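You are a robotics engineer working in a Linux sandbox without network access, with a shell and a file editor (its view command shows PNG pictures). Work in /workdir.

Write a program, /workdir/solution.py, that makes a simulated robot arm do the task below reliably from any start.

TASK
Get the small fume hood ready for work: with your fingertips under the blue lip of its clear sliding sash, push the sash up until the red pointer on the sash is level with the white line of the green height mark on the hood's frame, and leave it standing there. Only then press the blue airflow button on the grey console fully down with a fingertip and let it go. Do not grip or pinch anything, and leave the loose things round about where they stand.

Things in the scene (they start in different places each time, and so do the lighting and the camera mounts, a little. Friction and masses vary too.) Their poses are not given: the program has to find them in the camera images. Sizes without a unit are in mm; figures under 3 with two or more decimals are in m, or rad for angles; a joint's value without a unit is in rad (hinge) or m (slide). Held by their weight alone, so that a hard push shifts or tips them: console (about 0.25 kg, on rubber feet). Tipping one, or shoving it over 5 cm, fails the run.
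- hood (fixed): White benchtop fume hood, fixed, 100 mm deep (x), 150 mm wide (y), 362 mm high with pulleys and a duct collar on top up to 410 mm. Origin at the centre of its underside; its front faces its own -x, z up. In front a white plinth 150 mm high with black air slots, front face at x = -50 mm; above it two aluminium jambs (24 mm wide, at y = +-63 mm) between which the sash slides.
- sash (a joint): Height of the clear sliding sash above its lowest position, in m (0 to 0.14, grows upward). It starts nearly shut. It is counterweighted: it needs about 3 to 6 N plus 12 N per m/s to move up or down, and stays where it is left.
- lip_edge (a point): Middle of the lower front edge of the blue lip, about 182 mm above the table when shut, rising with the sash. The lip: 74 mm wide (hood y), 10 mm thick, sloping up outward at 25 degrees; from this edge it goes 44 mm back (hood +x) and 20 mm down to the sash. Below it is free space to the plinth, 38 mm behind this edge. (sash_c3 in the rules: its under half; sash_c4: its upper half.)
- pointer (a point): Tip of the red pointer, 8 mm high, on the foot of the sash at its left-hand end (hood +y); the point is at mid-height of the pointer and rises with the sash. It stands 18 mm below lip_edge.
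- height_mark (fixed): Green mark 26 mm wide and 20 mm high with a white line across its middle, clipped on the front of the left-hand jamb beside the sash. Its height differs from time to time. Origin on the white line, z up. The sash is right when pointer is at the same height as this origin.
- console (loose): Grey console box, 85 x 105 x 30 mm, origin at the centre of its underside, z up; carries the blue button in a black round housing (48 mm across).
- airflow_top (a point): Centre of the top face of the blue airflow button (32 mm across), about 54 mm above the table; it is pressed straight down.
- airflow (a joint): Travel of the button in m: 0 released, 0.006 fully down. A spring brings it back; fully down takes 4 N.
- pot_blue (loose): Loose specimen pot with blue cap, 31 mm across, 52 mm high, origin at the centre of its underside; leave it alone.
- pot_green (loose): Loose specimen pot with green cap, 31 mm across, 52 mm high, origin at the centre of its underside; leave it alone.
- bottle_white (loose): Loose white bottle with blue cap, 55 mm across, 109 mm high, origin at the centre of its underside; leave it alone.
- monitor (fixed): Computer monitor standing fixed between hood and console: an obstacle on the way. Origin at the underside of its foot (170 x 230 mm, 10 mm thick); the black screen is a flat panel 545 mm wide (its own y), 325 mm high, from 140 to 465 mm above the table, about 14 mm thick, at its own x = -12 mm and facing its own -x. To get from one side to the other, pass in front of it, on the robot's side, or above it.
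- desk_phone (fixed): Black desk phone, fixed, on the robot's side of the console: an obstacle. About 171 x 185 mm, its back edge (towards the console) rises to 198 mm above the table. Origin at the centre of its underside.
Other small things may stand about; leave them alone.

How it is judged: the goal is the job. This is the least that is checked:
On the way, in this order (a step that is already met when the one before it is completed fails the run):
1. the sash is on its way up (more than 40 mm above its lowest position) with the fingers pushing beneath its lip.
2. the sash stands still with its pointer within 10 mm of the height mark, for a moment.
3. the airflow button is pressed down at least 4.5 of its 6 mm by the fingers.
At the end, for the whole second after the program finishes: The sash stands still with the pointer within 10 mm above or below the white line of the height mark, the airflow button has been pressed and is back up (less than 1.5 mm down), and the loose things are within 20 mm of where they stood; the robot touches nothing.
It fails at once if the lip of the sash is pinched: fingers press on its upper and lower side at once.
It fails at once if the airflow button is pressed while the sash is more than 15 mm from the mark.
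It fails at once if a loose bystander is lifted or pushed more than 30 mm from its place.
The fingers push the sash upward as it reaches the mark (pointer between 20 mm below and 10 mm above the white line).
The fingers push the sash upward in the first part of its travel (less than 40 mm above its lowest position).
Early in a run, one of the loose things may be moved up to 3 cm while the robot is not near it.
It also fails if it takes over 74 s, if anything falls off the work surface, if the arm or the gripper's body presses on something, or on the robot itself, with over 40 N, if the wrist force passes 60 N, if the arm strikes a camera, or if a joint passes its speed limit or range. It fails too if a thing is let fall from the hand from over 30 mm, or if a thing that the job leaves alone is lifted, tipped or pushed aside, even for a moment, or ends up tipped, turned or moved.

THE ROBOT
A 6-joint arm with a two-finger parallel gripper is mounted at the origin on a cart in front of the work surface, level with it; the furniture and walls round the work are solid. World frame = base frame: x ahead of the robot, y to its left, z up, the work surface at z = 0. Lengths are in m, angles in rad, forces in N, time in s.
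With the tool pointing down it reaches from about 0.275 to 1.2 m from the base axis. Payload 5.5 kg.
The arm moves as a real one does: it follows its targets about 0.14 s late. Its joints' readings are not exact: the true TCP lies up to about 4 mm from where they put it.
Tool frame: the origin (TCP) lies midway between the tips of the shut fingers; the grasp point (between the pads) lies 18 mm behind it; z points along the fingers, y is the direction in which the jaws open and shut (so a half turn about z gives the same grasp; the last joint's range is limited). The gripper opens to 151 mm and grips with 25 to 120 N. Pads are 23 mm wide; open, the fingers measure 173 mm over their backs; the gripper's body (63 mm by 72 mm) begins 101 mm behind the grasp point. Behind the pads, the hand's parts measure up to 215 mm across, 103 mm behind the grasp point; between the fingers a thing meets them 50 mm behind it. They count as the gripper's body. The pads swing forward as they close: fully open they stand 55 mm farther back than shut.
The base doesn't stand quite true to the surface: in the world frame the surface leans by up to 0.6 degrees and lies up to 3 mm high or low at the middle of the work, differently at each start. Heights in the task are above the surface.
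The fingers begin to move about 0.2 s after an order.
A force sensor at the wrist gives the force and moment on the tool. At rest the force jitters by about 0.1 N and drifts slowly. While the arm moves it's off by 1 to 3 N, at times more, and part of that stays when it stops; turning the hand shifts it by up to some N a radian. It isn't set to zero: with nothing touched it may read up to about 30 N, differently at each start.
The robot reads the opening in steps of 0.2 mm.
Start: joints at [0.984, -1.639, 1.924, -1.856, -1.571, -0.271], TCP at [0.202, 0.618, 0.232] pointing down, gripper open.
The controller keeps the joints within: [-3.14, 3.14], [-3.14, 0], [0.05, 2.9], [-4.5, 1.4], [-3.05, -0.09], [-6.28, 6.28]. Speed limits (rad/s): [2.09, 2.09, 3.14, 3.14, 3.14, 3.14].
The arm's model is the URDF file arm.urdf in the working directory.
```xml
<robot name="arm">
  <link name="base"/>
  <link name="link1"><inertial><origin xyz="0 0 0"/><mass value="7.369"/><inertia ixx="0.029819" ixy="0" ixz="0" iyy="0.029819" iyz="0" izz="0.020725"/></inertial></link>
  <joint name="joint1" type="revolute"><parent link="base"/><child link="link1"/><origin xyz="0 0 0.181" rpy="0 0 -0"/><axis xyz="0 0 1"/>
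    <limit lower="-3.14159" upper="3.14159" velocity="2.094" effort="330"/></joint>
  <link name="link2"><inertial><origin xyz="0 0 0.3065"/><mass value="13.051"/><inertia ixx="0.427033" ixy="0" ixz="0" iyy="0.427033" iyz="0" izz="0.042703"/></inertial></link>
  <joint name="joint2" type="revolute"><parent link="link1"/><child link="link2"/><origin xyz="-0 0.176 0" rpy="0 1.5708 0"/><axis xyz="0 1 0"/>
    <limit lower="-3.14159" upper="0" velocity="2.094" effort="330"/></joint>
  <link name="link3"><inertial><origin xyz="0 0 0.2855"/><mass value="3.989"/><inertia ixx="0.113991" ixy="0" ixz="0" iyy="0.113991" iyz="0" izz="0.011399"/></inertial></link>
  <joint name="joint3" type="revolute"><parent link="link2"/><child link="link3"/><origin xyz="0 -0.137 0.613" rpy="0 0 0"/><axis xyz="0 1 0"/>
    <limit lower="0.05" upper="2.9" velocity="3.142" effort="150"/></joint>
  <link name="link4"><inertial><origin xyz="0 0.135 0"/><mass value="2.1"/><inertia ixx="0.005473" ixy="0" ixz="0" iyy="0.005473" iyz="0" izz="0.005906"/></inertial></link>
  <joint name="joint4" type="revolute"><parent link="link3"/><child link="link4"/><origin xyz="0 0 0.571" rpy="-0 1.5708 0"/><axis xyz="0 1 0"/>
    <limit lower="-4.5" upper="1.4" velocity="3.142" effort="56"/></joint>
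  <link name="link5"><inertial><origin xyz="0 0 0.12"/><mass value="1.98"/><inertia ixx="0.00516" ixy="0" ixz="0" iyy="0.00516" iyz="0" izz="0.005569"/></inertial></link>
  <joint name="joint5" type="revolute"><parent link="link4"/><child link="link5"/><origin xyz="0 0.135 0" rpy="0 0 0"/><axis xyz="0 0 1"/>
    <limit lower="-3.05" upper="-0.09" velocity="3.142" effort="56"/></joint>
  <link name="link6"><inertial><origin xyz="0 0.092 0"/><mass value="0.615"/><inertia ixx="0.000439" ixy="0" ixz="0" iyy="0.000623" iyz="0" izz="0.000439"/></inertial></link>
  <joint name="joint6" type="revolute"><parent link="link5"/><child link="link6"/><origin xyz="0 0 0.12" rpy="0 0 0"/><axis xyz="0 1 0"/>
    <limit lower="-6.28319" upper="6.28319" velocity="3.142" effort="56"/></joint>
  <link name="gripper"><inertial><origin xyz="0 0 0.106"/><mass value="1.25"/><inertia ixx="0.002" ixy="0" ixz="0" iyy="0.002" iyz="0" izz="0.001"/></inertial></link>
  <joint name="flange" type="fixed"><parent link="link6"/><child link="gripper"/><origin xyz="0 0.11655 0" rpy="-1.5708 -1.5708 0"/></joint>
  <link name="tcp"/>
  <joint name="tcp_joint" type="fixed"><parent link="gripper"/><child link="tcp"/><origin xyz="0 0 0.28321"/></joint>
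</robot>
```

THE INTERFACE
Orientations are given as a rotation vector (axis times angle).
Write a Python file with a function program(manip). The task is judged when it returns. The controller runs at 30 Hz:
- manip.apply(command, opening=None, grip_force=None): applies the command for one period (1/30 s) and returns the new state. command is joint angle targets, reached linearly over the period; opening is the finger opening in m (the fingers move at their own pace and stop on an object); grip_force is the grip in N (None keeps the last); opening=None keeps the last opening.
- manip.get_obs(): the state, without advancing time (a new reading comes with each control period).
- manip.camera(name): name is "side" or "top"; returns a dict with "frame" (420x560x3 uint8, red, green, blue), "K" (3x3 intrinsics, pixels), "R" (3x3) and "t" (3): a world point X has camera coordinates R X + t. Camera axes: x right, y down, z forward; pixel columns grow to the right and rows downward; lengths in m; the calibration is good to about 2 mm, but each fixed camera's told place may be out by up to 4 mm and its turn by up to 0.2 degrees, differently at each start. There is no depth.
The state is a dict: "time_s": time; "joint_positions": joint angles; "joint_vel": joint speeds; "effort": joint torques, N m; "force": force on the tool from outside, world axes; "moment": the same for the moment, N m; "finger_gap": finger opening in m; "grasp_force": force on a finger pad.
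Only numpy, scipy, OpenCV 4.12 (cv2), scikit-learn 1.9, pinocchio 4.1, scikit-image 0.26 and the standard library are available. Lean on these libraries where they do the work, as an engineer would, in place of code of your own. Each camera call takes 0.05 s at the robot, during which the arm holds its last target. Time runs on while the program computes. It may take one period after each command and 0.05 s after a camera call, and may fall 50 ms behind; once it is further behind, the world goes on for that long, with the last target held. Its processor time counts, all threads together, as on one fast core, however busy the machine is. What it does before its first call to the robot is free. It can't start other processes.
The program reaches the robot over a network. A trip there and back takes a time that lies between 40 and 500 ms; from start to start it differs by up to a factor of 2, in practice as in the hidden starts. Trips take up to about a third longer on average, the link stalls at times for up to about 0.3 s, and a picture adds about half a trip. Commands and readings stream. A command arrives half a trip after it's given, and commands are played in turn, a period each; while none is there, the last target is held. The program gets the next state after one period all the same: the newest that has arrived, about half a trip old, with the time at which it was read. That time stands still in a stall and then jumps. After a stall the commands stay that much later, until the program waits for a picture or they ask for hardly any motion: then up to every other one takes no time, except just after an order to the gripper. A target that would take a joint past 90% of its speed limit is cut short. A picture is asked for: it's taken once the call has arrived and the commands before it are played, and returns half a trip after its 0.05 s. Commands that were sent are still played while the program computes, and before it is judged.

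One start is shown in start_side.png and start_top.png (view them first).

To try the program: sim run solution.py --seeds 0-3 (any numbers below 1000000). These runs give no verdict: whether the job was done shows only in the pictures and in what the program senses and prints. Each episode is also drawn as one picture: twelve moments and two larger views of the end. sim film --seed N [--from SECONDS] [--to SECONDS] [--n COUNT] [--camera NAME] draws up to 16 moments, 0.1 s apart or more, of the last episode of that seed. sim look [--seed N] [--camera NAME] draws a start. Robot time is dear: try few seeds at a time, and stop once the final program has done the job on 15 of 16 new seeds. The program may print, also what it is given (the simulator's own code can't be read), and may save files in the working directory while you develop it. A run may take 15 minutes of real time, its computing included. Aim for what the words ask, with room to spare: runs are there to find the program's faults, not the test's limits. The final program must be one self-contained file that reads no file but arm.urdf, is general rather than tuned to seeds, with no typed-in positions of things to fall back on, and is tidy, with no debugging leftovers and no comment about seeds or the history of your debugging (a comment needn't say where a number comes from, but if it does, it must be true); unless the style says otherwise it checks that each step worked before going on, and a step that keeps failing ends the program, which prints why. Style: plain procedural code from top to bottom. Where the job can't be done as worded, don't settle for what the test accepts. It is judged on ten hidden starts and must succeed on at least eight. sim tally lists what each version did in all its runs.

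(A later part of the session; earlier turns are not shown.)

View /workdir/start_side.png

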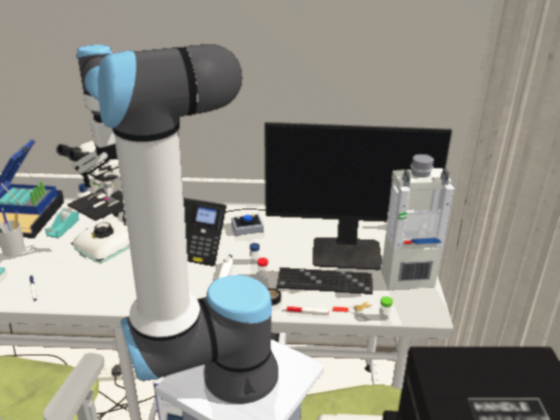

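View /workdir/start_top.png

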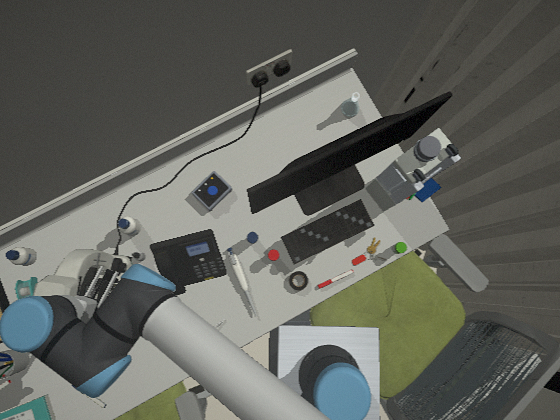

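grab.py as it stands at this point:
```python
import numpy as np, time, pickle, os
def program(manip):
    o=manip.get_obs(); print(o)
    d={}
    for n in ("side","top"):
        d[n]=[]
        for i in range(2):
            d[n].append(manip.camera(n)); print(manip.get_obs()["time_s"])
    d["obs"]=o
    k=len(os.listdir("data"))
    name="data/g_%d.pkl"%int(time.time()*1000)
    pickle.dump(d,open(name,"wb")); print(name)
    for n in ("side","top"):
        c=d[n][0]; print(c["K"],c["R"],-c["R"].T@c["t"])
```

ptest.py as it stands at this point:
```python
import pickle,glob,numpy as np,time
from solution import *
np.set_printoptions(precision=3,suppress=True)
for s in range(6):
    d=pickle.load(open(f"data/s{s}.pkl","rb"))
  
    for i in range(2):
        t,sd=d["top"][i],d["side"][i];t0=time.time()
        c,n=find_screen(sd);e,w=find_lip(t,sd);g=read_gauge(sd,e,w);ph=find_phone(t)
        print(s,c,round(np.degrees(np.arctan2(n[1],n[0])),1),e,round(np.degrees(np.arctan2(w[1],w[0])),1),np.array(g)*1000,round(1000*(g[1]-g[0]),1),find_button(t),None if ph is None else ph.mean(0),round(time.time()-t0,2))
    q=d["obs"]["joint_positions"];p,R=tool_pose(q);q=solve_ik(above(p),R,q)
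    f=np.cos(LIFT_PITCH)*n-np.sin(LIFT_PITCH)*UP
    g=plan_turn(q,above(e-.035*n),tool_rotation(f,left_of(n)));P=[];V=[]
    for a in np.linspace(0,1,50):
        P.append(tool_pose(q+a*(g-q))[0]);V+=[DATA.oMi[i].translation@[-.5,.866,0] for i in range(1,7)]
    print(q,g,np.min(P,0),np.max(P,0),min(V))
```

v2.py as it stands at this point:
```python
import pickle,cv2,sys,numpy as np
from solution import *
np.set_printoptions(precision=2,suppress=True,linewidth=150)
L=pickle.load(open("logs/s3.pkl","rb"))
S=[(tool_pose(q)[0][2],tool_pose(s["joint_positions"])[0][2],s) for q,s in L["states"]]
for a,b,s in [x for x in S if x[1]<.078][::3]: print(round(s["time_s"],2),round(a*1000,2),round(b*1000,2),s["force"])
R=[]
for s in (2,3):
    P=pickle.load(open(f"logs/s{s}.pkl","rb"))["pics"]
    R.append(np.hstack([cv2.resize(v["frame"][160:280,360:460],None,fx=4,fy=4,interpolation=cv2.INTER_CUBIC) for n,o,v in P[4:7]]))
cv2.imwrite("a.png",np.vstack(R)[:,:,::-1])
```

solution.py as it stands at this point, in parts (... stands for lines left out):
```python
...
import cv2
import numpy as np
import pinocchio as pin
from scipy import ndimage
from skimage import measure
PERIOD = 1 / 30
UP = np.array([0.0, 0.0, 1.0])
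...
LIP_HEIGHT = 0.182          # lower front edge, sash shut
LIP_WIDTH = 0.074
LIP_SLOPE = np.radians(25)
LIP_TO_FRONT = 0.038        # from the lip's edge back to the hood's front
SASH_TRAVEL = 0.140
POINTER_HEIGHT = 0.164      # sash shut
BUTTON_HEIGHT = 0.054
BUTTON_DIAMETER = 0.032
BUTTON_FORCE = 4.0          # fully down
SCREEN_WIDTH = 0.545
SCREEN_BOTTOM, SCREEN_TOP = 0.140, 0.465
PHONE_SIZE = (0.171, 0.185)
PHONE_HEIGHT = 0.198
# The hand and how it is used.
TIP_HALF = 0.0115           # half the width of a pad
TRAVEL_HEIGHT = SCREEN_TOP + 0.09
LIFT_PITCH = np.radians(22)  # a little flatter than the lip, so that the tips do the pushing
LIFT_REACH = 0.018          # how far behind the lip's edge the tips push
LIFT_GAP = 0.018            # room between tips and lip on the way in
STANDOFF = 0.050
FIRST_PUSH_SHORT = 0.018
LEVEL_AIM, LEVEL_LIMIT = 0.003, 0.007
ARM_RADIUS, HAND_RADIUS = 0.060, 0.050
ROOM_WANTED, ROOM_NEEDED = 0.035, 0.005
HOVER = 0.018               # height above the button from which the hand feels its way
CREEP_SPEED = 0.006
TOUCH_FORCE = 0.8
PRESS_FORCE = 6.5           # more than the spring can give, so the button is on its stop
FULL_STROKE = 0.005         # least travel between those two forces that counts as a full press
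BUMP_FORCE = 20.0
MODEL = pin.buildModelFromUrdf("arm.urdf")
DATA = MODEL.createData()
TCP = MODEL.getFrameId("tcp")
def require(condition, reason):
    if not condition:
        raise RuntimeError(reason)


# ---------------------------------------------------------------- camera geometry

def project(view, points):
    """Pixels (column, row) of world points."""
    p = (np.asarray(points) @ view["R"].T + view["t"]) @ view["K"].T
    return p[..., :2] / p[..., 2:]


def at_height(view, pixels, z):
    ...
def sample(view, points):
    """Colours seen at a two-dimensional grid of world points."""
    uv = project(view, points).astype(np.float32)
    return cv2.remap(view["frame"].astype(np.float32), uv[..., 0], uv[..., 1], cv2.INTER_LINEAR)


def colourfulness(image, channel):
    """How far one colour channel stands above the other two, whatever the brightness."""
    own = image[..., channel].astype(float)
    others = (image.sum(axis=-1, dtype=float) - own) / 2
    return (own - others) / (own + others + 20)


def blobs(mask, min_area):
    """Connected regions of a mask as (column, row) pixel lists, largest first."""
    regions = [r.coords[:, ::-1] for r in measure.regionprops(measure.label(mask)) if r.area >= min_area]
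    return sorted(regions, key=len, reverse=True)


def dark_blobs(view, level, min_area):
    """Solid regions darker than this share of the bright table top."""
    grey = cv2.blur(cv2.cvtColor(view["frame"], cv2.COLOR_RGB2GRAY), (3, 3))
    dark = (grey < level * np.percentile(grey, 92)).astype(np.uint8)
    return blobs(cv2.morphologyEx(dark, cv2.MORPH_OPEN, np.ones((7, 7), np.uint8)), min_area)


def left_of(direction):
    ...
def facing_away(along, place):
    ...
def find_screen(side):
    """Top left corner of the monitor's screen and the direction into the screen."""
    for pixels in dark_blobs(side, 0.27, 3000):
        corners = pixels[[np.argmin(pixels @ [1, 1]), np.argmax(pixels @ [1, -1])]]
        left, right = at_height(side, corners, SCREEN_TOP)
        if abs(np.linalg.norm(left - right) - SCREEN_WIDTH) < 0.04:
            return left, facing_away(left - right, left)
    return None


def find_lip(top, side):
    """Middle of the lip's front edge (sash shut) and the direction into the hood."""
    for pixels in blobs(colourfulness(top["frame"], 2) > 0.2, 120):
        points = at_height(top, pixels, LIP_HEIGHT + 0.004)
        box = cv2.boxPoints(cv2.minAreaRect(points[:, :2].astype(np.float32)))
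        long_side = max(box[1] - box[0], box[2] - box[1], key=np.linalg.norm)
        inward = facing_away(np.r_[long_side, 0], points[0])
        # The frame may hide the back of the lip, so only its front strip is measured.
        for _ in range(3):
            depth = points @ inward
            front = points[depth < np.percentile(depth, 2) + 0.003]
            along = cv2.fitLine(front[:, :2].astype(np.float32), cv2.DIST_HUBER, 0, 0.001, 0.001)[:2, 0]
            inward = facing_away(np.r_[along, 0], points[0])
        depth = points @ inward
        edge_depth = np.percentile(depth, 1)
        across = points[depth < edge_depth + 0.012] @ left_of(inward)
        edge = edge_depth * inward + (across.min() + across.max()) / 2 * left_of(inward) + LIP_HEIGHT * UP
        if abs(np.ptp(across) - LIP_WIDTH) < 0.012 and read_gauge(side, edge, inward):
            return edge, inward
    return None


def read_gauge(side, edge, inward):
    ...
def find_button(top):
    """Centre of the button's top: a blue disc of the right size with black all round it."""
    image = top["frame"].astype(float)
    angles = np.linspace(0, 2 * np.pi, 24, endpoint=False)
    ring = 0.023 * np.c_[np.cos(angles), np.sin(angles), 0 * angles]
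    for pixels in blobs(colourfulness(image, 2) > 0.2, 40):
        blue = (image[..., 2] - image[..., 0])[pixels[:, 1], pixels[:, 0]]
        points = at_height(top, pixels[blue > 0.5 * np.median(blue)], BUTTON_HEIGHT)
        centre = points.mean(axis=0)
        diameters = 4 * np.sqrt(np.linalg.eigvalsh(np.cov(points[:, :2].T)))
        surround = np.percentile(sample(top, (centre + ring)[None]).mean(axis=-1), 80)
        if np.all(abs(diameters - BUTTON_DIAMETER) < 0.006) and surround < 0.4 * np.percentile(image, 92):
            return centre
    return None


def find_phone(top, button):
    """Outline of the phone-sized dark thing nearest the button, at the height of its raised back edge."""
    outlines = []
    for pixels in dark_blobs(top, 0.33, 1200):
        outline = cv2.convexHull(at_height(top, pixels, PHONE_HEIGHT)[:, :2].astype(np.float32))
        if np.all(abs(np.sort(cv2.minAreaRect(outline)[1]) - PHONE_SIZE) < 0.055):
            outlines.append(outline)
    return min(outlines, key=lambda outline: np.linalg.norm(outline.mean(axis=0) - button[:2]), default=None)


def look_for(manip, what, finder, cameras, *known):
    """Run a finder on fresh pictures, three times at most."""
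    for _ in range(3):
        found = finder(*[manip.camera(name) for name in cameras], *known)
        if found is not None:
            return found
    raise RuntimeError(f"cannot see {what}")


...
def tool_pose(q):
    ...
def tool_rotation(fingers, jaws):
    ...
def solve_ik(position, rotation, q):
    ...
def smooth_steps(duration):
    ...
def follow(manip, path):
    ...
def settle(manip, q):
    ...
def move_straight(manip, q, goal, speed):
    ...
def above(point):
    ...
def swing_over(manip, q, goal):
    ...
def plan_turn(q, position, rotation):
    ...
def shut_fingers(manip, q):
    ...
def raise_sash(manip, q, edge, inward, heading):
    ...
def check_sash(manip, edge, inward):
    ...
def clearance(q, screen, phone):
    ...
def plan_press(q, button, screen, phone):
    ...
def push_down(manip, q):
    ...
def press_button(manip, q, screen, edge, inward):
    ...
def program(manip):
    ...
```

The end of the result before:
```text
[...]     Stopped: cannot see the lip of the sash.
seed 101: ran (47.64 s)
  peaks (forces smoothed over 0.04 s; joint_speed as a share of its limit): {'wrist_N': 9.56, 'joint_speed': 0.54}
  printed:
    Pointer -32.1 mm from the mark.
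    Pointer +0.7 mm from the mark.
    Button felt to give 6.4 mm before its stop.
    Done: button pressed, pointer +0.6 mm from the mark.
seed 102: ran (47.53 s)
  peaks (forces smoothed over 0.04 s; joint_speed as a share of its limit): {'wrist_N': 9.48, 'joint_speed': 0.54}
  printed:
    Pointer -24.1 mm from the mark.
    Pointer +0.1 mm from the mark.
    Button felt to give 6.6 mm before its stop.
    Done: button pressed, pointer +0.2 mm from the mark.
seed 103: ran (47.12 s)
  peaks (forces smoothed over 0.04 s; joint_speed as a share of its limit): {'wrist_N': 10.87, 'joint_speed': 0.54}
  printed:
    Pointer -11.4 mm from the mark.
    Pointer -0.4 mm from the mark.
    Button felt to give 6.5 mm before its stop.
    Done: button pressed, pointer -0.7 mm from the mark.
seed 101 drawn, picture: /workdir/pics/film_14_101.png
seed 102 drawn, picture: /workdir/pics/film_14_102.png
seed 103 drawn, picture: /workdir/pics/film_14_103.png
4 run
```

```bash
cd /workdir; cat > grab.py <<'E'
import time, pickle
def program(manip):
    d={n:[manip.camera(n)] for n in ("side","top")}; d["obs"]=manip.get_obs()
    name="data/g_%d.pkl"%time.time_ns(); pickle.dump(d,open(name,"wb")); print("LOG",name)
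E
for r in 100 6-25; do sim run grab.py --seeds $r | awk '/^seed/{s=$2; sub(":","",s)} /LOG/{print "mv "$2" data/s"s".pkl"}' | sh; done
cat > ptest.py <<'E'
import pickle,glob,numpy as np,time
from solution import *
np.set_printoptions(precision=3,suppress=True)
for s in list(range(26))+[100]:
    d=pickle.load(open(f"data/s{s}.pkl","rb"))
    t,sd=d["top"][0],d["side"][0]
    sc=find_screen(sd);l=find_lip(t,sd)
    o=[s]
    if sc:c,n=sc;o+=[c[:2],round(np.degrees(np.arctan2(n[1],n[0])),1)]
    else:o+=["NOSCREEN"]
    if l:e,w=l;g=read_gauge(sd,e,w);o+=[e[:2],round(np.degrees(np.arctan2(w[1],w[0])),1),(np.array(g)*1000).round(1),round(1000*(g[1]-g[0]),1)]
    else:o+=["NOLIP"]
    print(*o,find_button(t))
E
python ptest.py; python - <<'E'
import pickle,cv2,numpy as np
d=pickle.load(open("data/s100.pkl","rb"))
cv2.imwrite("a.png",np.hstack([cv2.resize(d["side"][0]["frame"][140:300,350:470],None,fx=5,fy=5,interpolation=cv2.INTER_CUBIC),cv2.resize(d["top"][0]["frame"][90:250,350:500],None,fx=5,fy=5,interpolation=cv2.INTER_CUBIC)])[:,:,::-1])
E
```

View /workdir/a.png

```text
0 [0.474 0.236] 27.1 [ 0.529 -0.259] 26.6 [165.2 256.4] 91.2 [0.583 0.392 0.054]
1 [0.484 0.233] 27.5 [ 0.541 -0.252] 44.9 [167.8 270.8] 103.0 [0.538 0.395 0.054]
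2 [0.488 0.25 ] 27.2 [ 0.515 -0.256] 27.7 [168.9 239.9] 71.1 [0.57  0.381 0.054]
3 [0.464 0.232] 29.2 [ 0.516 -0.277] 36.1 [172.3 251.5] 79.3 [0.543 0.367 0.054]
4 [0.484 0.243] 27.3 [ 0.537 -0.252] 26.8 [178.7 277.6] 98.9 [0.558 0.398 0.054]
5 [0.488 0.245] 26.8 [ 0.535 -0.245] 30.4 [163.5 251. ] 87.5 [0.578 0.383 0.054]
6 [0.494 0.248] 27.9 [ 0.561 -0.26 ] 39.0 [176.6 261. ] 84.4 [0.547 0.401 0.054]
7 [0.474 0.245] 27.9 [ 0.533 -0.246] 30.4 [173.7 229.9] 56.2 [0.56  0.367 0.054]
8 [0.474 0.229] 28.6 [ 0.53  -0.253] 40.2 [160.9 250. ] 89.1 [0.557 0.362 0.054]
9 [0.473 0.244] 27.4 [ 0.557 -0.27 ] 40.4 [158.  270.7] 112.7 [0.561 0.378 0.054]
10 [0.47  0.234] 28.0 [ 0.543 -0.26 ] 27.9 [168.4 267.6] 99.2 [0.58  0.395 0.054]
11 [0.469 0.236] 30.3 [ 0.535 -0.248] 34.6 [172.7 284.3] 111.6 [0.559 0.359 0.054]
12 [0.472 0.251] 29.7 [ 0.515 -0.241] 28.8 [178.8 267.4] 88.5 [0.573 0.352 0.054]
13 [0.481 0.239] 26.8 [ 0.532 -0.24 ] 30.9 [158.5 255. ] 96.5 [0.574 0.365 0.054]
14 [0.468 0.238] 29.1 [ 0.555 -0.276] 43.0 [165.6 267.6] 102.0 [0.568 0.362 0.054]
15 [0.464 0.23 ] 27.5 [ 0.528 -0.238] 26.0 [160. 259.] 99.0 [0.578 0.393 0.054]
16 [0.486 0.249] 29.2 [ 0.53  -0.264] 33.8 [173.7 288.7] 115.0 [0.569 0.356 0.054]
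17 [0.473 0.234] 27.8 [ 0.538 -0.269] 31.7 [170.  247.4] 77.4 [0.536 0.365 0.054]
18 [0.478 0.249] 28.6 [ 0.519 -0.24 ] 28.0 [172.  265.7] 93.7 [0.547 0.369 0.054]
19 [0.474 0.241] 28.8 [ 0.521 -0.232] 27.0 [165.4 269.8] 104.4 [0.577 0.405 0.054]
20 [0.472 0.238] 30.4 [ 0.523 -0.272] 35.8 [180.2 240.8] 60.5 [0.555 0.38  0.054]
21 [0.471 0.238] 27.6 [ 0.547 -0.268] 40.3 [159.9 248.9] 89.0 [0.552 0.364 0.054]
22 [0.473 0.237] 28.4 [ 0.527 -0.274] 37.6 [161.9 276.9] 115.0 [0.562 0.38  0.054]
23 [0.476 0.243] 29.4 [ 0.533 -0.252] 27.6 [176.  242.3] 66.2 [0.559 0.371 0.054]
24 [0.47  0.236] 28.5 [ 0.521 -0.262] 36.4 [169.6 272.6] 103.0 [0.571 0.392 0.054]
25 [0.49  0.249] 27.7 NOLIP [0.544 0.389 0.054]
100 [0.473 0.239] 27.5 NOLIP [0.546 0.396 0.054]
```

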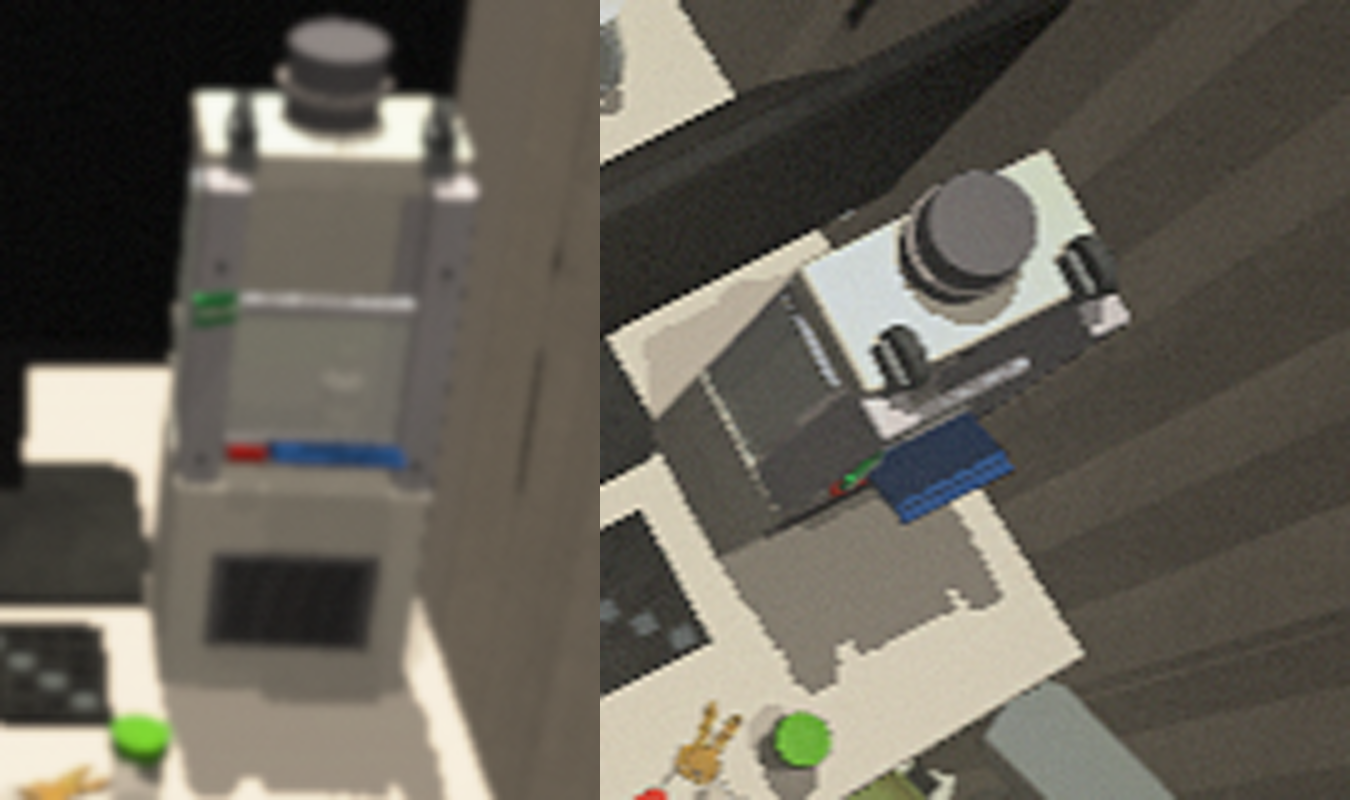

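```bash
cd /workdir; cat > m.py <<'E'
import pickle,numpy as np,solution
from solution import *
np.set_printoptions(precision=2,suppress=True,linewidth=170)
ims=[]
for s in list(range(26))+[100]:
    d=pickle.load(open(f"data/s{s}.pkl","rb"));t,sd=d["top"][0],d["side"][0]
    c=colourfulness(t["frame"],2)[150:215,400:470]
    m=ndimage.binary_opening(c>.09,np.ones((3,3)));p=blobs(m,10)[0];v=c[p[:,1],p[:,0]]
    mm=np.zeros_like(m);mm[p[:,1],p[:,0]]=1;bg=c[~ndimage.binary_dilation(mm,iterations=2)]
    cr=colourfulness(sd["frame"],0)[195:255,380:450];cg=colourfulness(sd["frame"],1)[190:240,380:420]
    b=find_button(t);u=project(t,b).round().astype(int)
    g=cv2.blur(cv2.cvtColor(sd["frame"],cv2.COLOR_RGB2GRAY),(3,3));g=g/np.percentile(g,92)
    h=cv2.blur(cv2.cvtColor(t["frame"],cv2.COLOR_RGB2GRAY),(3,3));h=h/np.percentile(h,92)
    a=np.linspace(0,6.28,24);ring=np.percentile(sample(t,(b+.023*np.c_[np.cos(a),np.sin(a),0*a])[None]).mean(-1),80)/np.percentile(t["frame"],92)
    ph=project(t,[[.37,.40,.15],[.36,.47,.15]]).round().astype(int)
    print(s,"lip",len(p),np.percentile(v,[10,50]),"bg",np.percentile(bg,[50,99.5]),"red %.2f green %.2f btn %.2f ring %.2f mon %.2f wall %.2f kb/phone %.2f"%(cr.max()-np.median(cr),cg.max()-np.median(cg),colourfulness(t["frame"],2)[u[1],u[0]],ring,np.median(g[150:190,280:360]),np.median(g[70:100,280:440]),np.percentile(h[ph[1,1]-5:ph[1,1]+8,ph[1,0]-5:ph[1,0]+8],80)))
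    ims.append(cv2.resize(t["frame"][150:215,400:470],None,fx=3,fy=3,interpolation=cv2.INTER_NEAREST))
cv2.imwrite("a.png",np.vstack([np.hstack(ims[i:i+7]) for i in (0,7,14,20)])[:,:,::-1])
E
python m.py
```

View /workdir/a.png

```text
0 lip 390 [0.3  0.36] bg [-0.05  0.02] red 0.48 green 0.27 btn 0.44 ring 0.19 mon 0.08 wall 0.57 kb/phone 0.13
1 lip 262 [0.23 0.33] bg [-0.08  0.  ] red 0.61 green 0.32 btn 0.42 ring 0.14 mon 0.08 wall 0.63 kb/phone 0.12
2 lip 366 [0.27 0.33] bg [-0.05  0.03] red 0.53 green 0.27 btn 0.40 ring 0.22 mon 0.08 wall 0.61 kb/phone 0.12
3 lip 296 [0.34 0.38] bg [-0.04  0.03] red 0.63 green 0.35 btn 0.37 ring 0.29 mon 0.07 wall 0.52 kb/phone 0.13
4 lip 379 [0.33 0.36] bg [-0.04  0.03] red 0.53 green 0.27 btn 0.43 ring 0.18 mon 0.10 wall 0.55 kb/phone 0.12
5 lip 349 [0.31 0.37] bg [-0.05  0.04] red 0.61 green 0.34 btn 0.43 ring 0.19 mon 0.04 wall 0.47 kb/phone 0.12
6 lip 312 [0.22 0.29] bg [-0.02  0.03] red 0.58 green 0.31 btn 0.36 ring 0.34 mon 0.06 wall 0.60 kb/phone 0.23
7 lip 367 [0.32 0.37] bg [-0.04  0.04] red 0.54 green 0.27 btn 0.44 ring 0.22 mon 0.11 wall 0.44 kb/phone 0.10
8 lip 262 [0.31 0.34] bg [-0.08  0.04] red 0.46 green 0.28 btn 0.41 ring 0.22 mon 0.12 wall 0.57 kb/phone 0.12
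9 lip 278 [0.31 0.37] bg [-0.04  0.04] red 0.44 green 0.28 btn 0.37 ring 0.23 mon 0.10 wall 0.50 kb/phone 0.10
10 lip 350 [0.32 0.36] bg [-0.06  0.01] red 0.44 green 0.24 btn 0.33 ring 0.28 mon 0.17 wall 0.74 kb/phone 0.25
11 lip 333 [0.3  0.35] bg [-0.04  0.04] red 0.41 green 0.26 btn 0.48 ring 0.16 mon 0.16 wall 0.75 kb/phone 0.10
12 lip 364 [0.33 0.37] bg [-0.02  0.05] red 0.58 green 0.31 btn 0.41 ring 0.21 mon 0.05 wall 0.44 kb/phone 0.10
13 lip 371 [0.25 0.28] bg [-0.04  0.02] red 0.63 green 0.30 btn 0.35 ring 0.33 mon 0.07 wall 0.56 kb/phone 0.23
14 lip 264 [0.24 0.35] bg [-0.06  0.01] red 0.65 green 0.32 btn 0.44 ring 0.18 mon 0.09 wall 0.73 kb/phone 0.14
15 lip 390 [0.26 0.3 ] bg [-0.01  0.02] red 0.65 green 0.33 btn 0.33 ring 0.37 mon 0.05 wall 0.54 kb/phone 0.27
16 lip 343 [0.3  0.38] bg [-0.03  0.03] red 0.67 green 0.31 btn 0.47 ring 0.19 mon 0.05 wall 0.48 kb/phone 0.11
17 lip 327 [0.16 0.25] bg [-0.09 -0.02] red 0.56 green 0.32 btn 0.29 ring 0.32 mon 0.08 wall 0.66 kb/phone 0.24
18 lip 374 [0.31 0.35] bg [-0.06  0.02] red 0.63 green 0.32 btn 0.40 ring 0.17 mon 0.07 wall 0.56 kb/phone 0.13
19 lip 369 [0.31 0.37] bg [-0.05  0.02] red 0.60 green 0.29 btn 0.32 ring 0.29 mon 0.08 wall 0.68 kb/phone 0.25
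20 lip 283 [0.19 0.23] bg [-0.05  0.  ] red 0.56 green 0.32 btn 0.50 ring 0.15 mon 0.12 wall 0.91 kb/phone 0.17
21 lip 276 [0.33 0.38] bg [-0.03  0.05] red 0.67 green 0.32 btn 0.32 ring 0.35 mon 0.05 wall 0.47 kb/phone 0.26
22 lip 264 [0.28 0.36] bg [-0.03  0.03] red 0.46 green 0.28 btn 0.40 ring 0.21 mon 0.13 wall 0.54 kb/phone 0.12
23 lip 351 [0.28 0.33] bg [-0.08  0.01] red 0.51 green 0.28 btn 0.44 ring 0.13 mon 0.08 wall 0.62 kb/phone 0.10
24 lip 323 [0.3  0.38] bg [-0.01  0.05] red 0.58 green 0.30 btn 0.41 ring 0.25 mon 0.04 wall 0.49 kb/phone 0.11
25 lip 277 [0.17 0.2 ] bg [-0.05  0.  ] red 0.45 green 0.25 btn 0.35 ring 0.29 mon 0.12 wall 0.52 kb/phone 0.24
100 lip 344 [0.14 0.17] bg [-0.07  0.01] red 0.58 green 0.31 btn 0.30 ring 0.39 mon 0.04 wall 0.41 kb/phone 0.27
```

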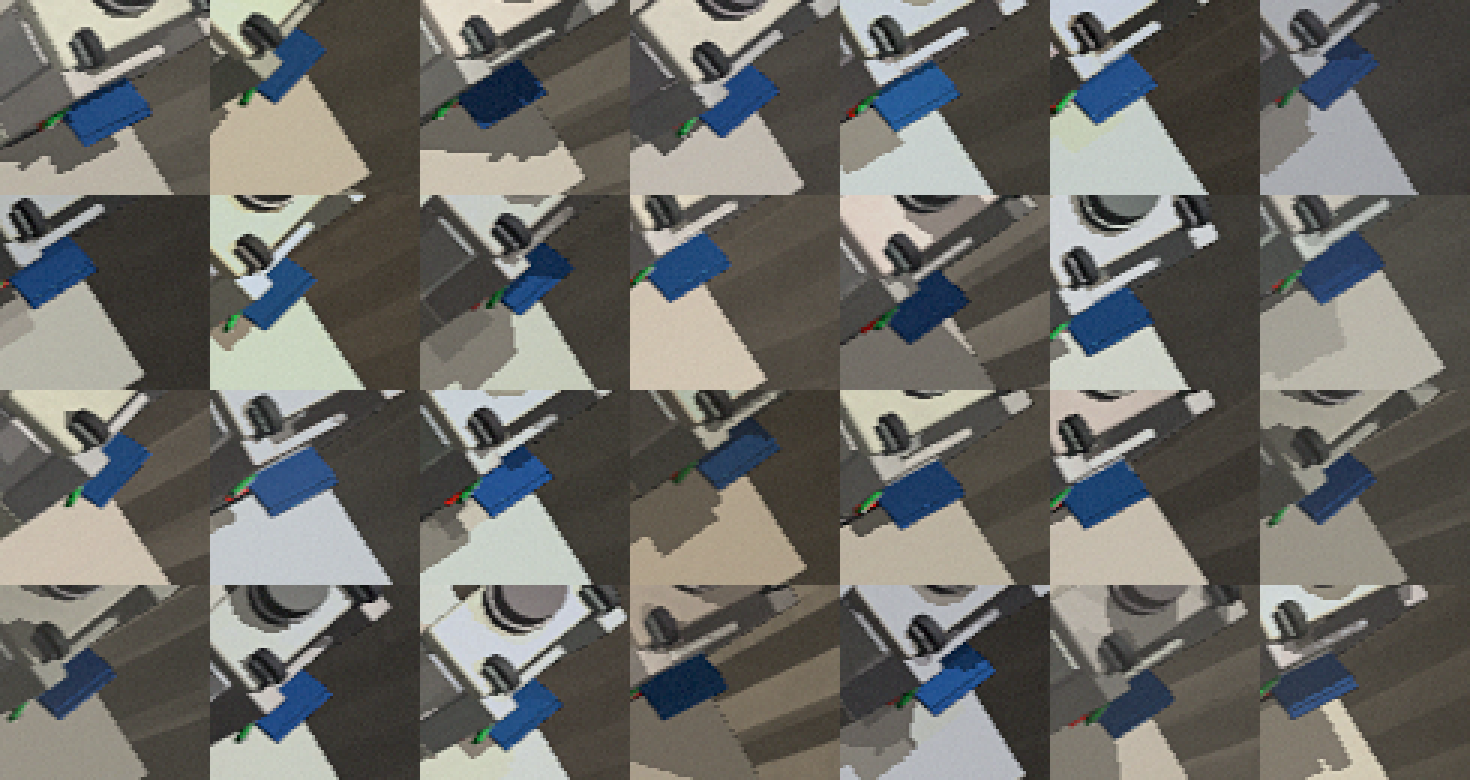

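```bash
cd /workdir; cat > ed.py <<'E'
s=open("solution.py").read()
s=s.replace('''def project(view''','''def levelled(view):
    """The view with glare and tint taken out: black becomes 0, the white table top 1."""
    image = view["frame"].astype(np.float32)
    black, white = np.percentile(cv2.blur(image, (3, 3))[::2, ::2], [1, 92], axis=(0, 1)).astype(np.float32)
    return {**view, "frame": np.maximum((image - black) / (white - black), 0)}


def project(view''',1)
s=s.replace('cv2.remap(view["frame"].astype(np.float32), ','cv2.remap(view["frame"], ')
s=s.replace('''    own = image[..., channel].astype(float)
    others = (image.sum(axis=-1, dtype=float) - own) / 2
    return (own - others) / (own + others + 20)
''','''    own = image[..., channel]
    others = (image.sum(axis=-1) - own) / 2
    return (own - others) / (own + others + 0.15)
''')
s=s.replace('''    """Solid regions darker than this share of the bright table top."""
    grey = cv2.blur(cv2.cvtColor(view["frame"], cv2.COLOR_RGB2GRAY), (3, 3))
    dark = (grey < level * np.percentile(grey, 92)).astype(np.uint8)
''','''    """Solid regions darker than this level."""
    dark = (cv2.blur(view["frame"].mean(axis=-1), (3, 3)) < level).astype(np.uint8)
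''')
s=s.replace('''def dark_blobs(''','''def blue_blobs(view, min_area):
    return blobs(cv2.medianBlur(colourfulness(view["frame"], 2), 3) > 0.14, min_area)


def dark_blobs(''')
s=s.replace('blobs(colourfulness(top["frame"], 2) > 0.2, 120)','blue_blobs(top, 120)').replace('blobs(colourfulness(image, 2) > 0.2, 40)','blue_blobs(top, 40)')
s=s.replace('image = top["frame"].astype(float)','image = top["frame"]').replace("surround < 0.4 * np.percentile(image, 92)","surround < 0.4")
s=s.replace("finder(*[manip.camera(name) for","finder(*[levelled(manip.camera(name)) for")
s=s.replace("dark_blobs(side, 0.27","dark_blobs(side, 0.22").replace("dark_blobs(top, 0.33","dark_blobs(top, 0.28")
open("solution.py","w").write(s)
t=open("ptest.py").read().replace('t,sd=d["top"][0],d["side"][0]','t,sd=levelled(d["top"][0]),levelled(d["side"][0])');open("ptest.py","w").write(t)
t=open("m.py").read().replace('t,sd=d["top"][0],d["side"][0]','t,sd=levelled(d["top"][0]),levelled(d["side"][0])').replace("c>.09","c>.14").replace('c=colourfulness(t["frame"],2)[150','c=cv2.medianBlur(colourfulness(t["frame"],2),3)[150');open("m.py","w").write(t)
E
python ed.py; python ptest.py; python m.py
cat > t3.py <<'E'
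import pickle
from solution import *
# phone: start pictures with the arm painted out of the way are not available, so use the logged late pictures with added glare
for s in range(4):
    P=pickle.load(open(f"logs/s{s}.pkl","rb"))["pics"];top=[v for n,o,v in P if n=="top"][-1]
    for veil,g in((0,1),(30,.75),(25,.55)):
        t=levelled({**top,"frame":(top["frame"]*g+veil+np.random.randn(420,560,3)*2).clip(0,255).astype(np.uint8)});b=find_button(t);print(s,b.round(4),np.round(np.hstack(cv2.minAreaRect(find_phone(t,b))),3))
    sd=[levelled(v) for n,o,v in P if n=="side"];e,w=find_lip(levelled(P[1][2]),sd[1]);print([None if g is None else round(1000*(g[0]-g[1]),1) for g in (read_gauge(v,e,w) for v in sd)])
E
python t3.py
```

```text
0 [0.474 0.236] 27.1 [ 0.529 -0.26 ] 26.6 [165.4 256.1] 90.7 [0.583 0.392 0.054]
1 [0.482 0.236] 27.5 [ 0.54  -0.253] 43.0 [167.7 270. ] 102.3 [0.538 0.395 0.054]
2 [0.488 0.25 ] 27.2 [ 0.515 -0.257] 28.8 [169.6 241.1] 71.5 [0.57  0.381 0.054]
3 [0.464 0.232] 29.2 [ 0.516 -0.278] 38.2 [173.9 253.7] 79.8 [0.543 0.367 0.054]
4 [0.484 0.243] 28.0 [ 0.537 -0.254] 27.3 [179.2 276.4] 97.2 [0.558 0.398 0.054]
5 [0.488 0.245] 26.8 [ 0.535 -0.246] 31.1 [164.1 251.7] 87.6 [0.578 0.383 0.054]
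6 [0.494 0.248] 27.9 [ 0.56  -0.261] 40.2 [178.2 262.9] 84.7 [0.547 0.401 0.054]
7 [0.483 0.247] 27.0 [ 0.533 -0.247] 30.6 [174.2 228.9] 54.8 [0.56  0.367 0.054]
8 [0.48  0.233] 27.8 [ 0.529 -0.254] 42.0 [162.2 251.5] 89.3 [0.557 0.362 0.054]
9 [0.471 0.247] 28.2 [ 0.556 -0.271] 40.3 [158.3 270.7] 112.4 [0.561 0.378 0.054]
10 [0.481 0.245] 27.2 [ 0.543 -0.261] 28.4 [169.3 266.5] 97.1 [0.58  0.395 0.054]
11 [0.473 0.243] 29.5 [ 0.535 -0.249] 37.1 [174.9 286.7] 111.8 [0.559 0.359 0.054]
12 [0.474 0.249] 29.7 [ 0.514 -0.241] 29.3 [179.8 268.3] 88.5 [0.573 0.352 0.054]
13 [0.481 0.239] 26.8 [ 0.53 -0.24] 31.9 [160.  256.5] 96.5 [0.574 0.365 0.054]
14 [0.468 0.238] 29.1 [ 0.555 -0.278] 46.2 [168.7 271.3] 102.6 [0.568 0.362 0.054]
15 [0.464 0.23 ] 27.5 [ 0.528 -0.24 ] 26.3 [160.7 259.2] 98.5 [0.578 0.393 0.054]
16 [0.486 0.249] 29.2 [ 0.529 -0.264] 33.7 [173.9 287.7] 113.9 [0.569 0.356 0.054]
17 [0.473 0.234] 27.8 [ 0.538 -0.27 ] 35.2 [172.6 250.7] 78.1 [0.536 0.365 0.054]
18 [0.486 0.25 ] 27.8 [ 0.518 -0.24 ] 26.3 [171.6 264.9] 93.2 [0.547 0.369 0.054]
19 [0.474 0.241] 28.8 [ 0.519 -0.233] 26.8 [166.2 270.2] 104.0 [0.577 0.405 0.054]
20 [0.48 0.24] 29.6 [ 0.522 -0.272] 36.3 [180.8 241.4] 60.6 [0.555 0.38  0.054]
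21 [0.471 0.238] 27.6 [ 0.547 -0.268] 41.4 [160.8 249.7] 89.0 [0.552 0.363 0.054]
22 [0.472 0.239] 28.5 [ 0.527 -0.275] 40.2 [163.7 277.4] 113.8 [0.562 0.38  0.054]
23 [0.474 0.246] 29.4 [ 0.532 -0.253] 27.8 [176.8 243. ] 66.2 [0.559 0.371 0.054]
24 [0.471 0.234] 28.5 [ 0.521 -0.262] 37.3 [170.3 273.4] 103.1 [0.571 0.392 0.054]
25 [0.49  0.249] 27.7 [ 0.513 -0.273] 35.6 [172.7 291.5] 118.8 [0.544 0.389 0.054]
100 [0.473 0.239] 27.5 [ 0.536 -0.255] 26.8 [170.6 268.9] 98.2 [0.546 0.396 0.054]
0 lip 390 [0.36 0.42] bg [-0.    0.04] red 0.56 green 0.31 btn 0.50 ring 0.15 mon 0.00 wall 0.53 kb/phone 0.09
1 lip 264 [0.26 0.41] bg [-0.    0.06] red 0.68 green 0.35 btn 0.49 ring 0.11 mon 0.00 wall 0.60 kb/phone 0.08
2 lip 361 [0.35 0.38] bg [-0.    0.06] red 0.61 green 0.31 btn 0.45 ring 0.20 mon 0.00 wall 0.58 kb/phone 0.08
3 lip 295 [0.38 0.42] bg [-0.    0.04] red 0.70 green 0.38 btn 0.41 ring 0.26 mon 0.00 wall 0.48 kb/phone 0.09
4 lip 373 [0.36 0.37] bg [-0.05  0.03] red 0.62 green 0.33 btn 0.44 ring 0.15 mon 0.00 wall 0.49 kb/phone 0.10
5 lip 346 [0.37 0.39] bg [-0.04  0.06] red 0.64 green 0.35 btn 0.45 ring 0.17 mon 0.00 wall 0.44 kb/phone 0.09
6 lip 309 [0.32 0.36] bg [-0.05  0.01] red 0.63 green 0.33 btn 0.42 ring 0.24 mon 0.00 wall 0.57 kb/phone 0.11
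7 lip 365 [0.39 0.41] bg [-0.02  0.05] red 0.62 green 0.32 btn 0.48 ring 0.20 mon 0.01 wall 0.39 kb/phone 0.07
8 lip 261 [0.38 0.39] bg [-0.05  0.08] red 0.57 green 0.34 btn 0.46 ring 0.20 mon 0.01 wall 0.51 kb/phone 0.10
9 lip 276 [0.37 0.4 ] bg [-0.01  0.05] red 0.54 green 0.34 btn 0.40 ring 0.21 mon 0.00 wall 0.44 kb/phone 0.07
10 lip 352 [0.45 0.47] bg [-0.02  0.05] red 0.56 green 0.30 btn 0.42 ring 0.22 mon 0.03 wall 0.70 kb/phone 0.17
11 lip 331 [0.37 0.4 ] bg [-0.    0.05] red 0.51 green 0.32 btn 0.52 ring 0.13 mon 0.04 wall 0.71 kb/phone 0.07
12 lip 362 [0.37 0.39] bg [0.01 0.05] red 0.61 green 0.32 btn 0.44 ring 0.18 mon 0.00 wall 0.41 kb/phone 0.07
13 lip 375 [0.41 0.44] bg [-0.    0.07] red 0.69 green 0.33 btn 0.47 ring 0.21 mon 0.00 wall 0.53 kb/phone 0.08
14 lip 269 [0.28 0.41] bg [-0.    0.04] red 0.75 green 0.35 btn 0.50 ring 0.14 mon 0.00 wall 0.70 kb/phone 0.10
15 lip 390 [0.39 0.41] bg [-0.04  0.01] red 0.68 green 0.35 btn 0.40 ring 0.25 mon 0.00 wall 0.52 kb/phone 0.12
16 lip 336 [0.35 0.4 ] bg [-0.01  0.04] red 0.71 green 0.33 btn 0.49 ring 0.16 mon 0.00 wall 0.46 kb/phone 0.08
17 lip 344 [0.43 0.47] bg [-0.    0.08] red 0.65 green 0.36 btn 0.47 ring 0.19 mon 0.00 wall 0.63 kb/phone 0.08
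18 lip 374 [0.37 0.41] bg [-0.    0.05] red 0.70 green 0.35 btn 0.46 ring 0.13 mon 0.00 wall 0.53 kb/phone 0.09
19 lip 366 [0.35 0.44] bg [-0.    0.05] red 0.68 green 0.32 btn 0.39 ring 0.25 mon 0.00 wall 0.65 kb/phone 0.20
20 lip 286 [0.27 0.32] bg [-0.    0.04] red 0.66 green 0.37 btn 0.60 ring 0.07 mon 0.00 wall 0.89 kb/phone 0.10
21 lip 276 [0.45 0.52] bg [-0.    0.07] red 0.71 green 0.34 btn 0.41 ring 0.25 mon 0.00 wall 0.44 kb/phone 0.15
22 lip 261 [0.36 0.38] bg [-0.01  0.05] red 0.57 green 0.33 btn 0.43 ring 0.19 mon 0.01 wall 0.48 kb/phone 0.09
23 lip 359 [0.37 0.4 ] bg [-0.02  0.07] red 0.59 green 0.31 btn 0.52 ring 0.10 mon 0.00 wall 0.59 kb/phone 0.06
24 lip 311 [0.35 0.37] bg [-0.03  0.01] red 0.62 green 0.31 btn 0.40 ring 0.23 mon 0.00 wall 0.46 kb/phone 0.08
25 lip 287 [0.41 0.45] bg [-0.    0.08] red 0.55 green 0.31 btn 0.54 ring 0.13 mon 0.02 wall 0.47 kb/phone 0.06
100 lip 359 [0.38 0.44] bg [-0.02  0.09] red 0.62 green 0.33 btn 0.45 ring 0.25 mon 0.00 wall 0.39 kb/phone 0.09
0 [0.5857 0.375  0.054 ] [ 0.339  0.421  0.152  0.175 19.513]
0 [0.5859 0.3749 0.054 ] [ 0.339  0.421  0.152  0.175 19.513]
0 [0.5859 0.3749 0.054 ] [ 0.339  0.421  0.152  0.175 19.513]
[np.float64(-90.7), np.float64(-90.8), np.float64(-90.8), None, np.float64(-30.2), None, np.float64(-0.1), np.float64(-0.1)]
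1 [0.561  0.3846 0.054 ] [ 0.338  0.425  0.153  0.173 21.417]
1 [0.561  0.3848 0.054 ] [ 0.338  0.425  0.153  0.173 21.417]
1 [0.5609 0.3846 0.054 ] [ 0.338  0.425  0.153  0.173 21.417]
[np.float64(-102.3), np.float64(-102.2), np.float64(-102.2), None, np.float64(-28.8), None, np.float64(0.5), np.float64(0.4)]
2 [0.5847 0.3911 0.054 ] [ 0.34   0.42   0.155  0.174 20.968]
2 [0.5845 0.391  0.054 ] [ 0.34   0.42   0.155  0.174 20.968]
2 [0.5845 0.391  0.054 ] [ 0.34   0.42   0.155  0.174 20.968]
[np.float64(-71.5), np.float64(-71.5), np.float64(-71.5), np.float64(-16.0), np.float64(-0.1), np.float64(-0.2), np.float64(-0.2)]
3 [0.5639 0.3579 0.054 ] [ 0.336  0.416  0.154  0.174 21.857]
3 [0.564  0.3582 0.054 ] [ 0.335  0.415  0.153  0.173 20.627]
3 [0.564  0.3582 0.054 ] [ 0.336  0.416  0.154  0.174 21.857]
[np.float64(-79.8), np.float64(-79.8), np.float64(-79.8), np.float64(-26.5), np.float64(-0.2), np.float64(-0.2), np.float64(-0.4)]
[ WARN:0@1.641] global loadsave.cpp:1063 imwrite_ Unsupported depth image for selected encoder is fallbacked to CV_8U.
```

```bash
cd /workdir; sed -i 's/, 3) > 0.14, min_area)/, 3) > 0.16, min_area)/; s/^FIRST_PUSH_SHORT = 0.018/FIRST_PUSH_SHORT = 0.020/' solution.py; python ptest.py | grep -c -e NO -e None; sim run solution.py --seeds 200-207 --film
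```

```text
0
seed 200: ran (48.46 s)
  peaks (forces smoothed over 0.04 s; joint_speed as a share of its limit): {'wrist_N': 10.78, 'joint_speed': 0.54}
  printed:
    Pointer -24.7 mm from the mark.
    Pointer -0.1 mm from the mark.
    Button felt to give 6.5 mm before its stop.
    Done: button pressed, pointer -0.1 mm from the mark.
seed 201: ran (46.27 s)
  peaks (forces smoothed over 0.04 s; joint_speed as a share of its limit): {'wrist_N': 9.85, 'joint_speed': 0.54}
  printed:
    Pointer -27.6 mm from the mark.
    Pointer +0.5 mm from the mark.
    Button felt to give 6.4 mm before its stop.
    Done: button pressed, pointer +0.4 mm from the mark.
seed 202: ran (47.8 s)
  peaks (forces smoothed over 0.04 s; joint_speed as a share of its limit): {'wrist_N': 9.46, 'joint_speed': 0.54}
  printed:
    Pointer -23.9 mm from the mark.
    Pointer +0.7 mm from the mark.
    Button felt to give 6.5 mm before its stop.
    Done: button pressed, pointer +0.7 mm from the mark.
seed 203: ran (47.68 s)
  peaks (forces smoothed over 0.04 s; joint_speed as a share of its limit): {'wrist_N': 10.69, 'joint_speed': 0.54}
  printed:
    Pointer -22.1 mm from the mark.
    Pointer +0.2 mm from the mark.
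    Button felt to give 6.7 mm before its stop.
    Done: button pressed, pointer +0.3 mm from the mark.
seed 204: ran (47.14 s)
  peaks (forces smoothed over 0.04 s; joint_speed as a share of its limit): {'wrist_N': 8.97, 'joint_speed': 0.54}
  printed:
    Pointer -32.7 mm from the mark.
    Pointer +0.1 mm from the mark.
    Button felt to give 6.6 mm before its stop.
    Done: button pressed, pointer +0.1 mm from the mark.
seed 205: ran (1.81 s)
  peaks (forces smoothed over 0.04 s; joint_speed as a share of its limit): {'wrist_N': 0.03, 'joint_speed': 0.0}
  printed:
    Stopped: cannot see the monitor.
seed 206: ran (47.92 s)
  peaks (forces smoothed over 0.04 s; joint_speed as a share of its limit): {'wrist_N': 8.73, 'joint_speed': 0.54}
  printed:
    Pointer -28.4 mm from the mark.
    Pointer -0.1 mm from the mark.
    Button felt to give 6.6 mm before its stop.
    Done: button pressed, pointer -0.1 mm from the mark.
seed 207: ran (48.18 s)
  peaks (forces smoothed over 0.04 s; joint_speed as a share of its limit): {'wrist_N': 10.11, 'joint_speed': 0.54}
  printed:
    Pointer -32.3 mm from the mark.
    Pointer +0.4 mm from the mark.
    Button felt to give 6.7 mm before its stop.
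    Done: button pressed, pointer +0.2 mm from the mark.
seed 200 drawn, picture: /workdir/pics/film_43_200.png
seed 201 drawn, picture: /workdir/pics/film_43_201.png
seed 202 drawn, picture: /workdir/pics/film_43_202.png
seed 203 drawn, picture: /workdir/pics/film_43_203.png
seed 204 drawn, picture: /workdir/pics/film_43_204.png
seed 206 drawn, picture: /workdir/pics/film_43_206.png
seed 207 drawn, picture: /workdir/pics/film_43_207.png
8 run
```

```bash
cd /workdir; sim run grab.py --seeds 205 | awk '/^seed/{s=$2; sub(":","",s)} /LOG/{print "mv "$2" data/s"s".pkl"}' | sh
python - <<'E'
import pickle
from solution import *
for s in list(range(26))+[100,205]:
    d=pickle.load(open(f"data/s{s}.pkl","rb"));v=levelled(d["side"][0]);o=[]
    for p in dark_blobs(v,.22,3000):
        c=p[[np.argmin(p@[1,1]),np.argmax(p@[1,-1])]];l,r=at_height(v,c,.465);o.append((len(p),c.tolist(),round(float(np.linalg.norm(l-r)),3)))
    print(s,o[:3])
im=d["side"][0]["frame"].copy();m=im*0
for p in dark_blobs(v,.22,300):m[p[:,1],p[:,0]]=255
cv2.imwrite("a.png",np.hstack([im,m])[:,:,::-1])
E
```

View /workdir/a.png

```text
0 [(14988, [[259, 121], [439, 121]], 0.523), (12581, [[416, 323], [552, 318]], 0.221), (7112, [[145, 334], [269, 316]], 0.202)]
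1 [(14478, [[259, 115], [441, 117]], 0.527), (11403, [[414, 331], [549, 327]], 0.221), (4844, [[138, 332], [268, 316]], 0.215)]
2 [(15140, [[263, 127], [445, 128]], 0.53), (10327, [[415, 343], [554, 339]], 0.22), (7455, [[146, 342], [272, 323]], 0.206)]
3 [(14878, [[268, 120], [449, 129]], 0.529), (11742, [[412, 331], [545, 333]], 0.217), (7492, [[146, 322], [269, 311]], 0.2)]
4 [(14612, [[260, 125], [439, 132]], 0.526), (10654, [[411, 344], [546, 343]], 0.224), (7080, [[138, 340], [264, 325]], 0.208)]
5 [(15484, [[268, 119], [452, 121]], 0.529), (10522, [[419, 336], [559, 332]], 0.219), (6557, [[149, 335], [275, 317]], 0.204)]
6 [(14656, [[268, 121], [449, 126]], 0.534), (11583, [[414, 332], [548, 332]], 0.222), (6588, [[149, 333], [273, 317]], 0.208)]
7 [(13922, [[403, 325], [540, 325]], 0.223), (13908, [[264, 120], [446, 129]], 0.534), (8217, [[136, 323], [264, 311]], 0.207)]
8 [(14623, [[259, 119], [443, 120]], 0.529), (10987, [[416, 339], [559, 333]], 0.23), (7562, [[144, 340], [270, 320]], 0.205)]
9 [(14456, [[264, 122], [446, 130]], 0.528), (11763, [[402, 336], [538, 338]], 0.22), (6552, [[133, 331], [264, 320]], 0.214)]
10 [(13859, [[269, 121], [451, 130]], 0.524), (10701, [[424, 338], [559, 339]], 0.216), (4164, [[138, 94], [242, 71]], 0.414)]
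11 [(13211, [[271, 126], [452, 133]], 0.529), (10623, [[420, 335], [559, 336]], 0.226), (4746, [[149, 87], [242, 58]], 0.495)]
12 [(14802, [[262, 126], [443, 131]], 0.53), (10605, [[403, 343], [541, 343]], 0.223), (6572, [[134, 336], [266, 323]], 0.215)]
13 [(14816, [[260, 126], [443, 128]], 0.528), (11378, [[406, 336], [545, 333]], 0.221), (6569, [[140, 343], [267, 325]], 0.205)]
14 [(15631, [[262, 121], [445, 130]], 0.525), (10145, [[412, 347], [553, 347]], 0.224), (4428, [[131, 91], [237, 63]], 0.463)]
15 [(15123, [[258, 127], [440, 127]], 0.522), (11295, [[400, 343], [540, 338]], 0.219), (5407, [[140, 342], [265, 323]], 0.202)]
16 [(15396, [[265, 113], [450, 120]], 0.538), (11278, [[408, 336], [546, 337]], 0.223), (6873, [[136, 326], [268, 313]], 0.216)]
17 [(15142, [[269, 117], [450, 122]], 0.526), (11985, [[410, 329], [546, 329]], 0.218), (7418, [[141, 323], [272, 311]], 0.216)]
18 [(14597, [[265, 120], [445, 123]], 0.532), (11225, [[415, 334], [548, 331]], 0.218), (7366, [[152, 332], [273, 314]], 0.203)]
19 [(14934, [[265, 123], [447, 127]], 0.53), (10356, [[424, 334], [559, 332]], 0.217), (4635, [[150, 334], [272, 318]], 0.196)]
20 [(14904, [[264, 126], [443, 128]], 0.527), (10867, [[408, 342], [543, 338]], 0.222)]
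21 [(15483, [[268, 124], [453, 127]], 0.527), (9884, [[427, 338], [559, 334]], 0.211), (5823, [[148, 344], [277, 326]], 0.206)]
22 [(14089, [[267, 123], [449, 128]], 0.53), (12588, [[410, 331], [548, 330]], 0.226), (7156, [[150, 334], [271, 318]], 0.199)]
23 [(15127, [[265, 120], [447, 128]], 0.532), (10986, [[412, 336], [549, 337]], 0.224), (7057, [[142, 330], [268, 317]], 0.205)]
24 [(15410, [[264, 128], [447, 129]], 0.528), (9396, [[415, 349], [553, 347]], 0.215), (7116, [[143, 343], [272, 325]], 0.21)]
25 [(14061, [[262, 116], [443, 116]], 0.534), (13524, [[409, 325], [542, 320]], 0.223), (7082, [[147, 331], [272, 313]], 0.213)]
100 [(15070, [[262, 117], [445, 120]], 0.527), (12284, [[419, 323], [559, 322]], 0.225), (7940, [[141, 331], [271, 314]], 0.21)]
205 [(14416, [[266, 121], [413, 139]], 0.427), (11350, [[428, 329], [559, 324]], 0.21), (3008, [[187, 60], [235, 58]], 0.188)]
```

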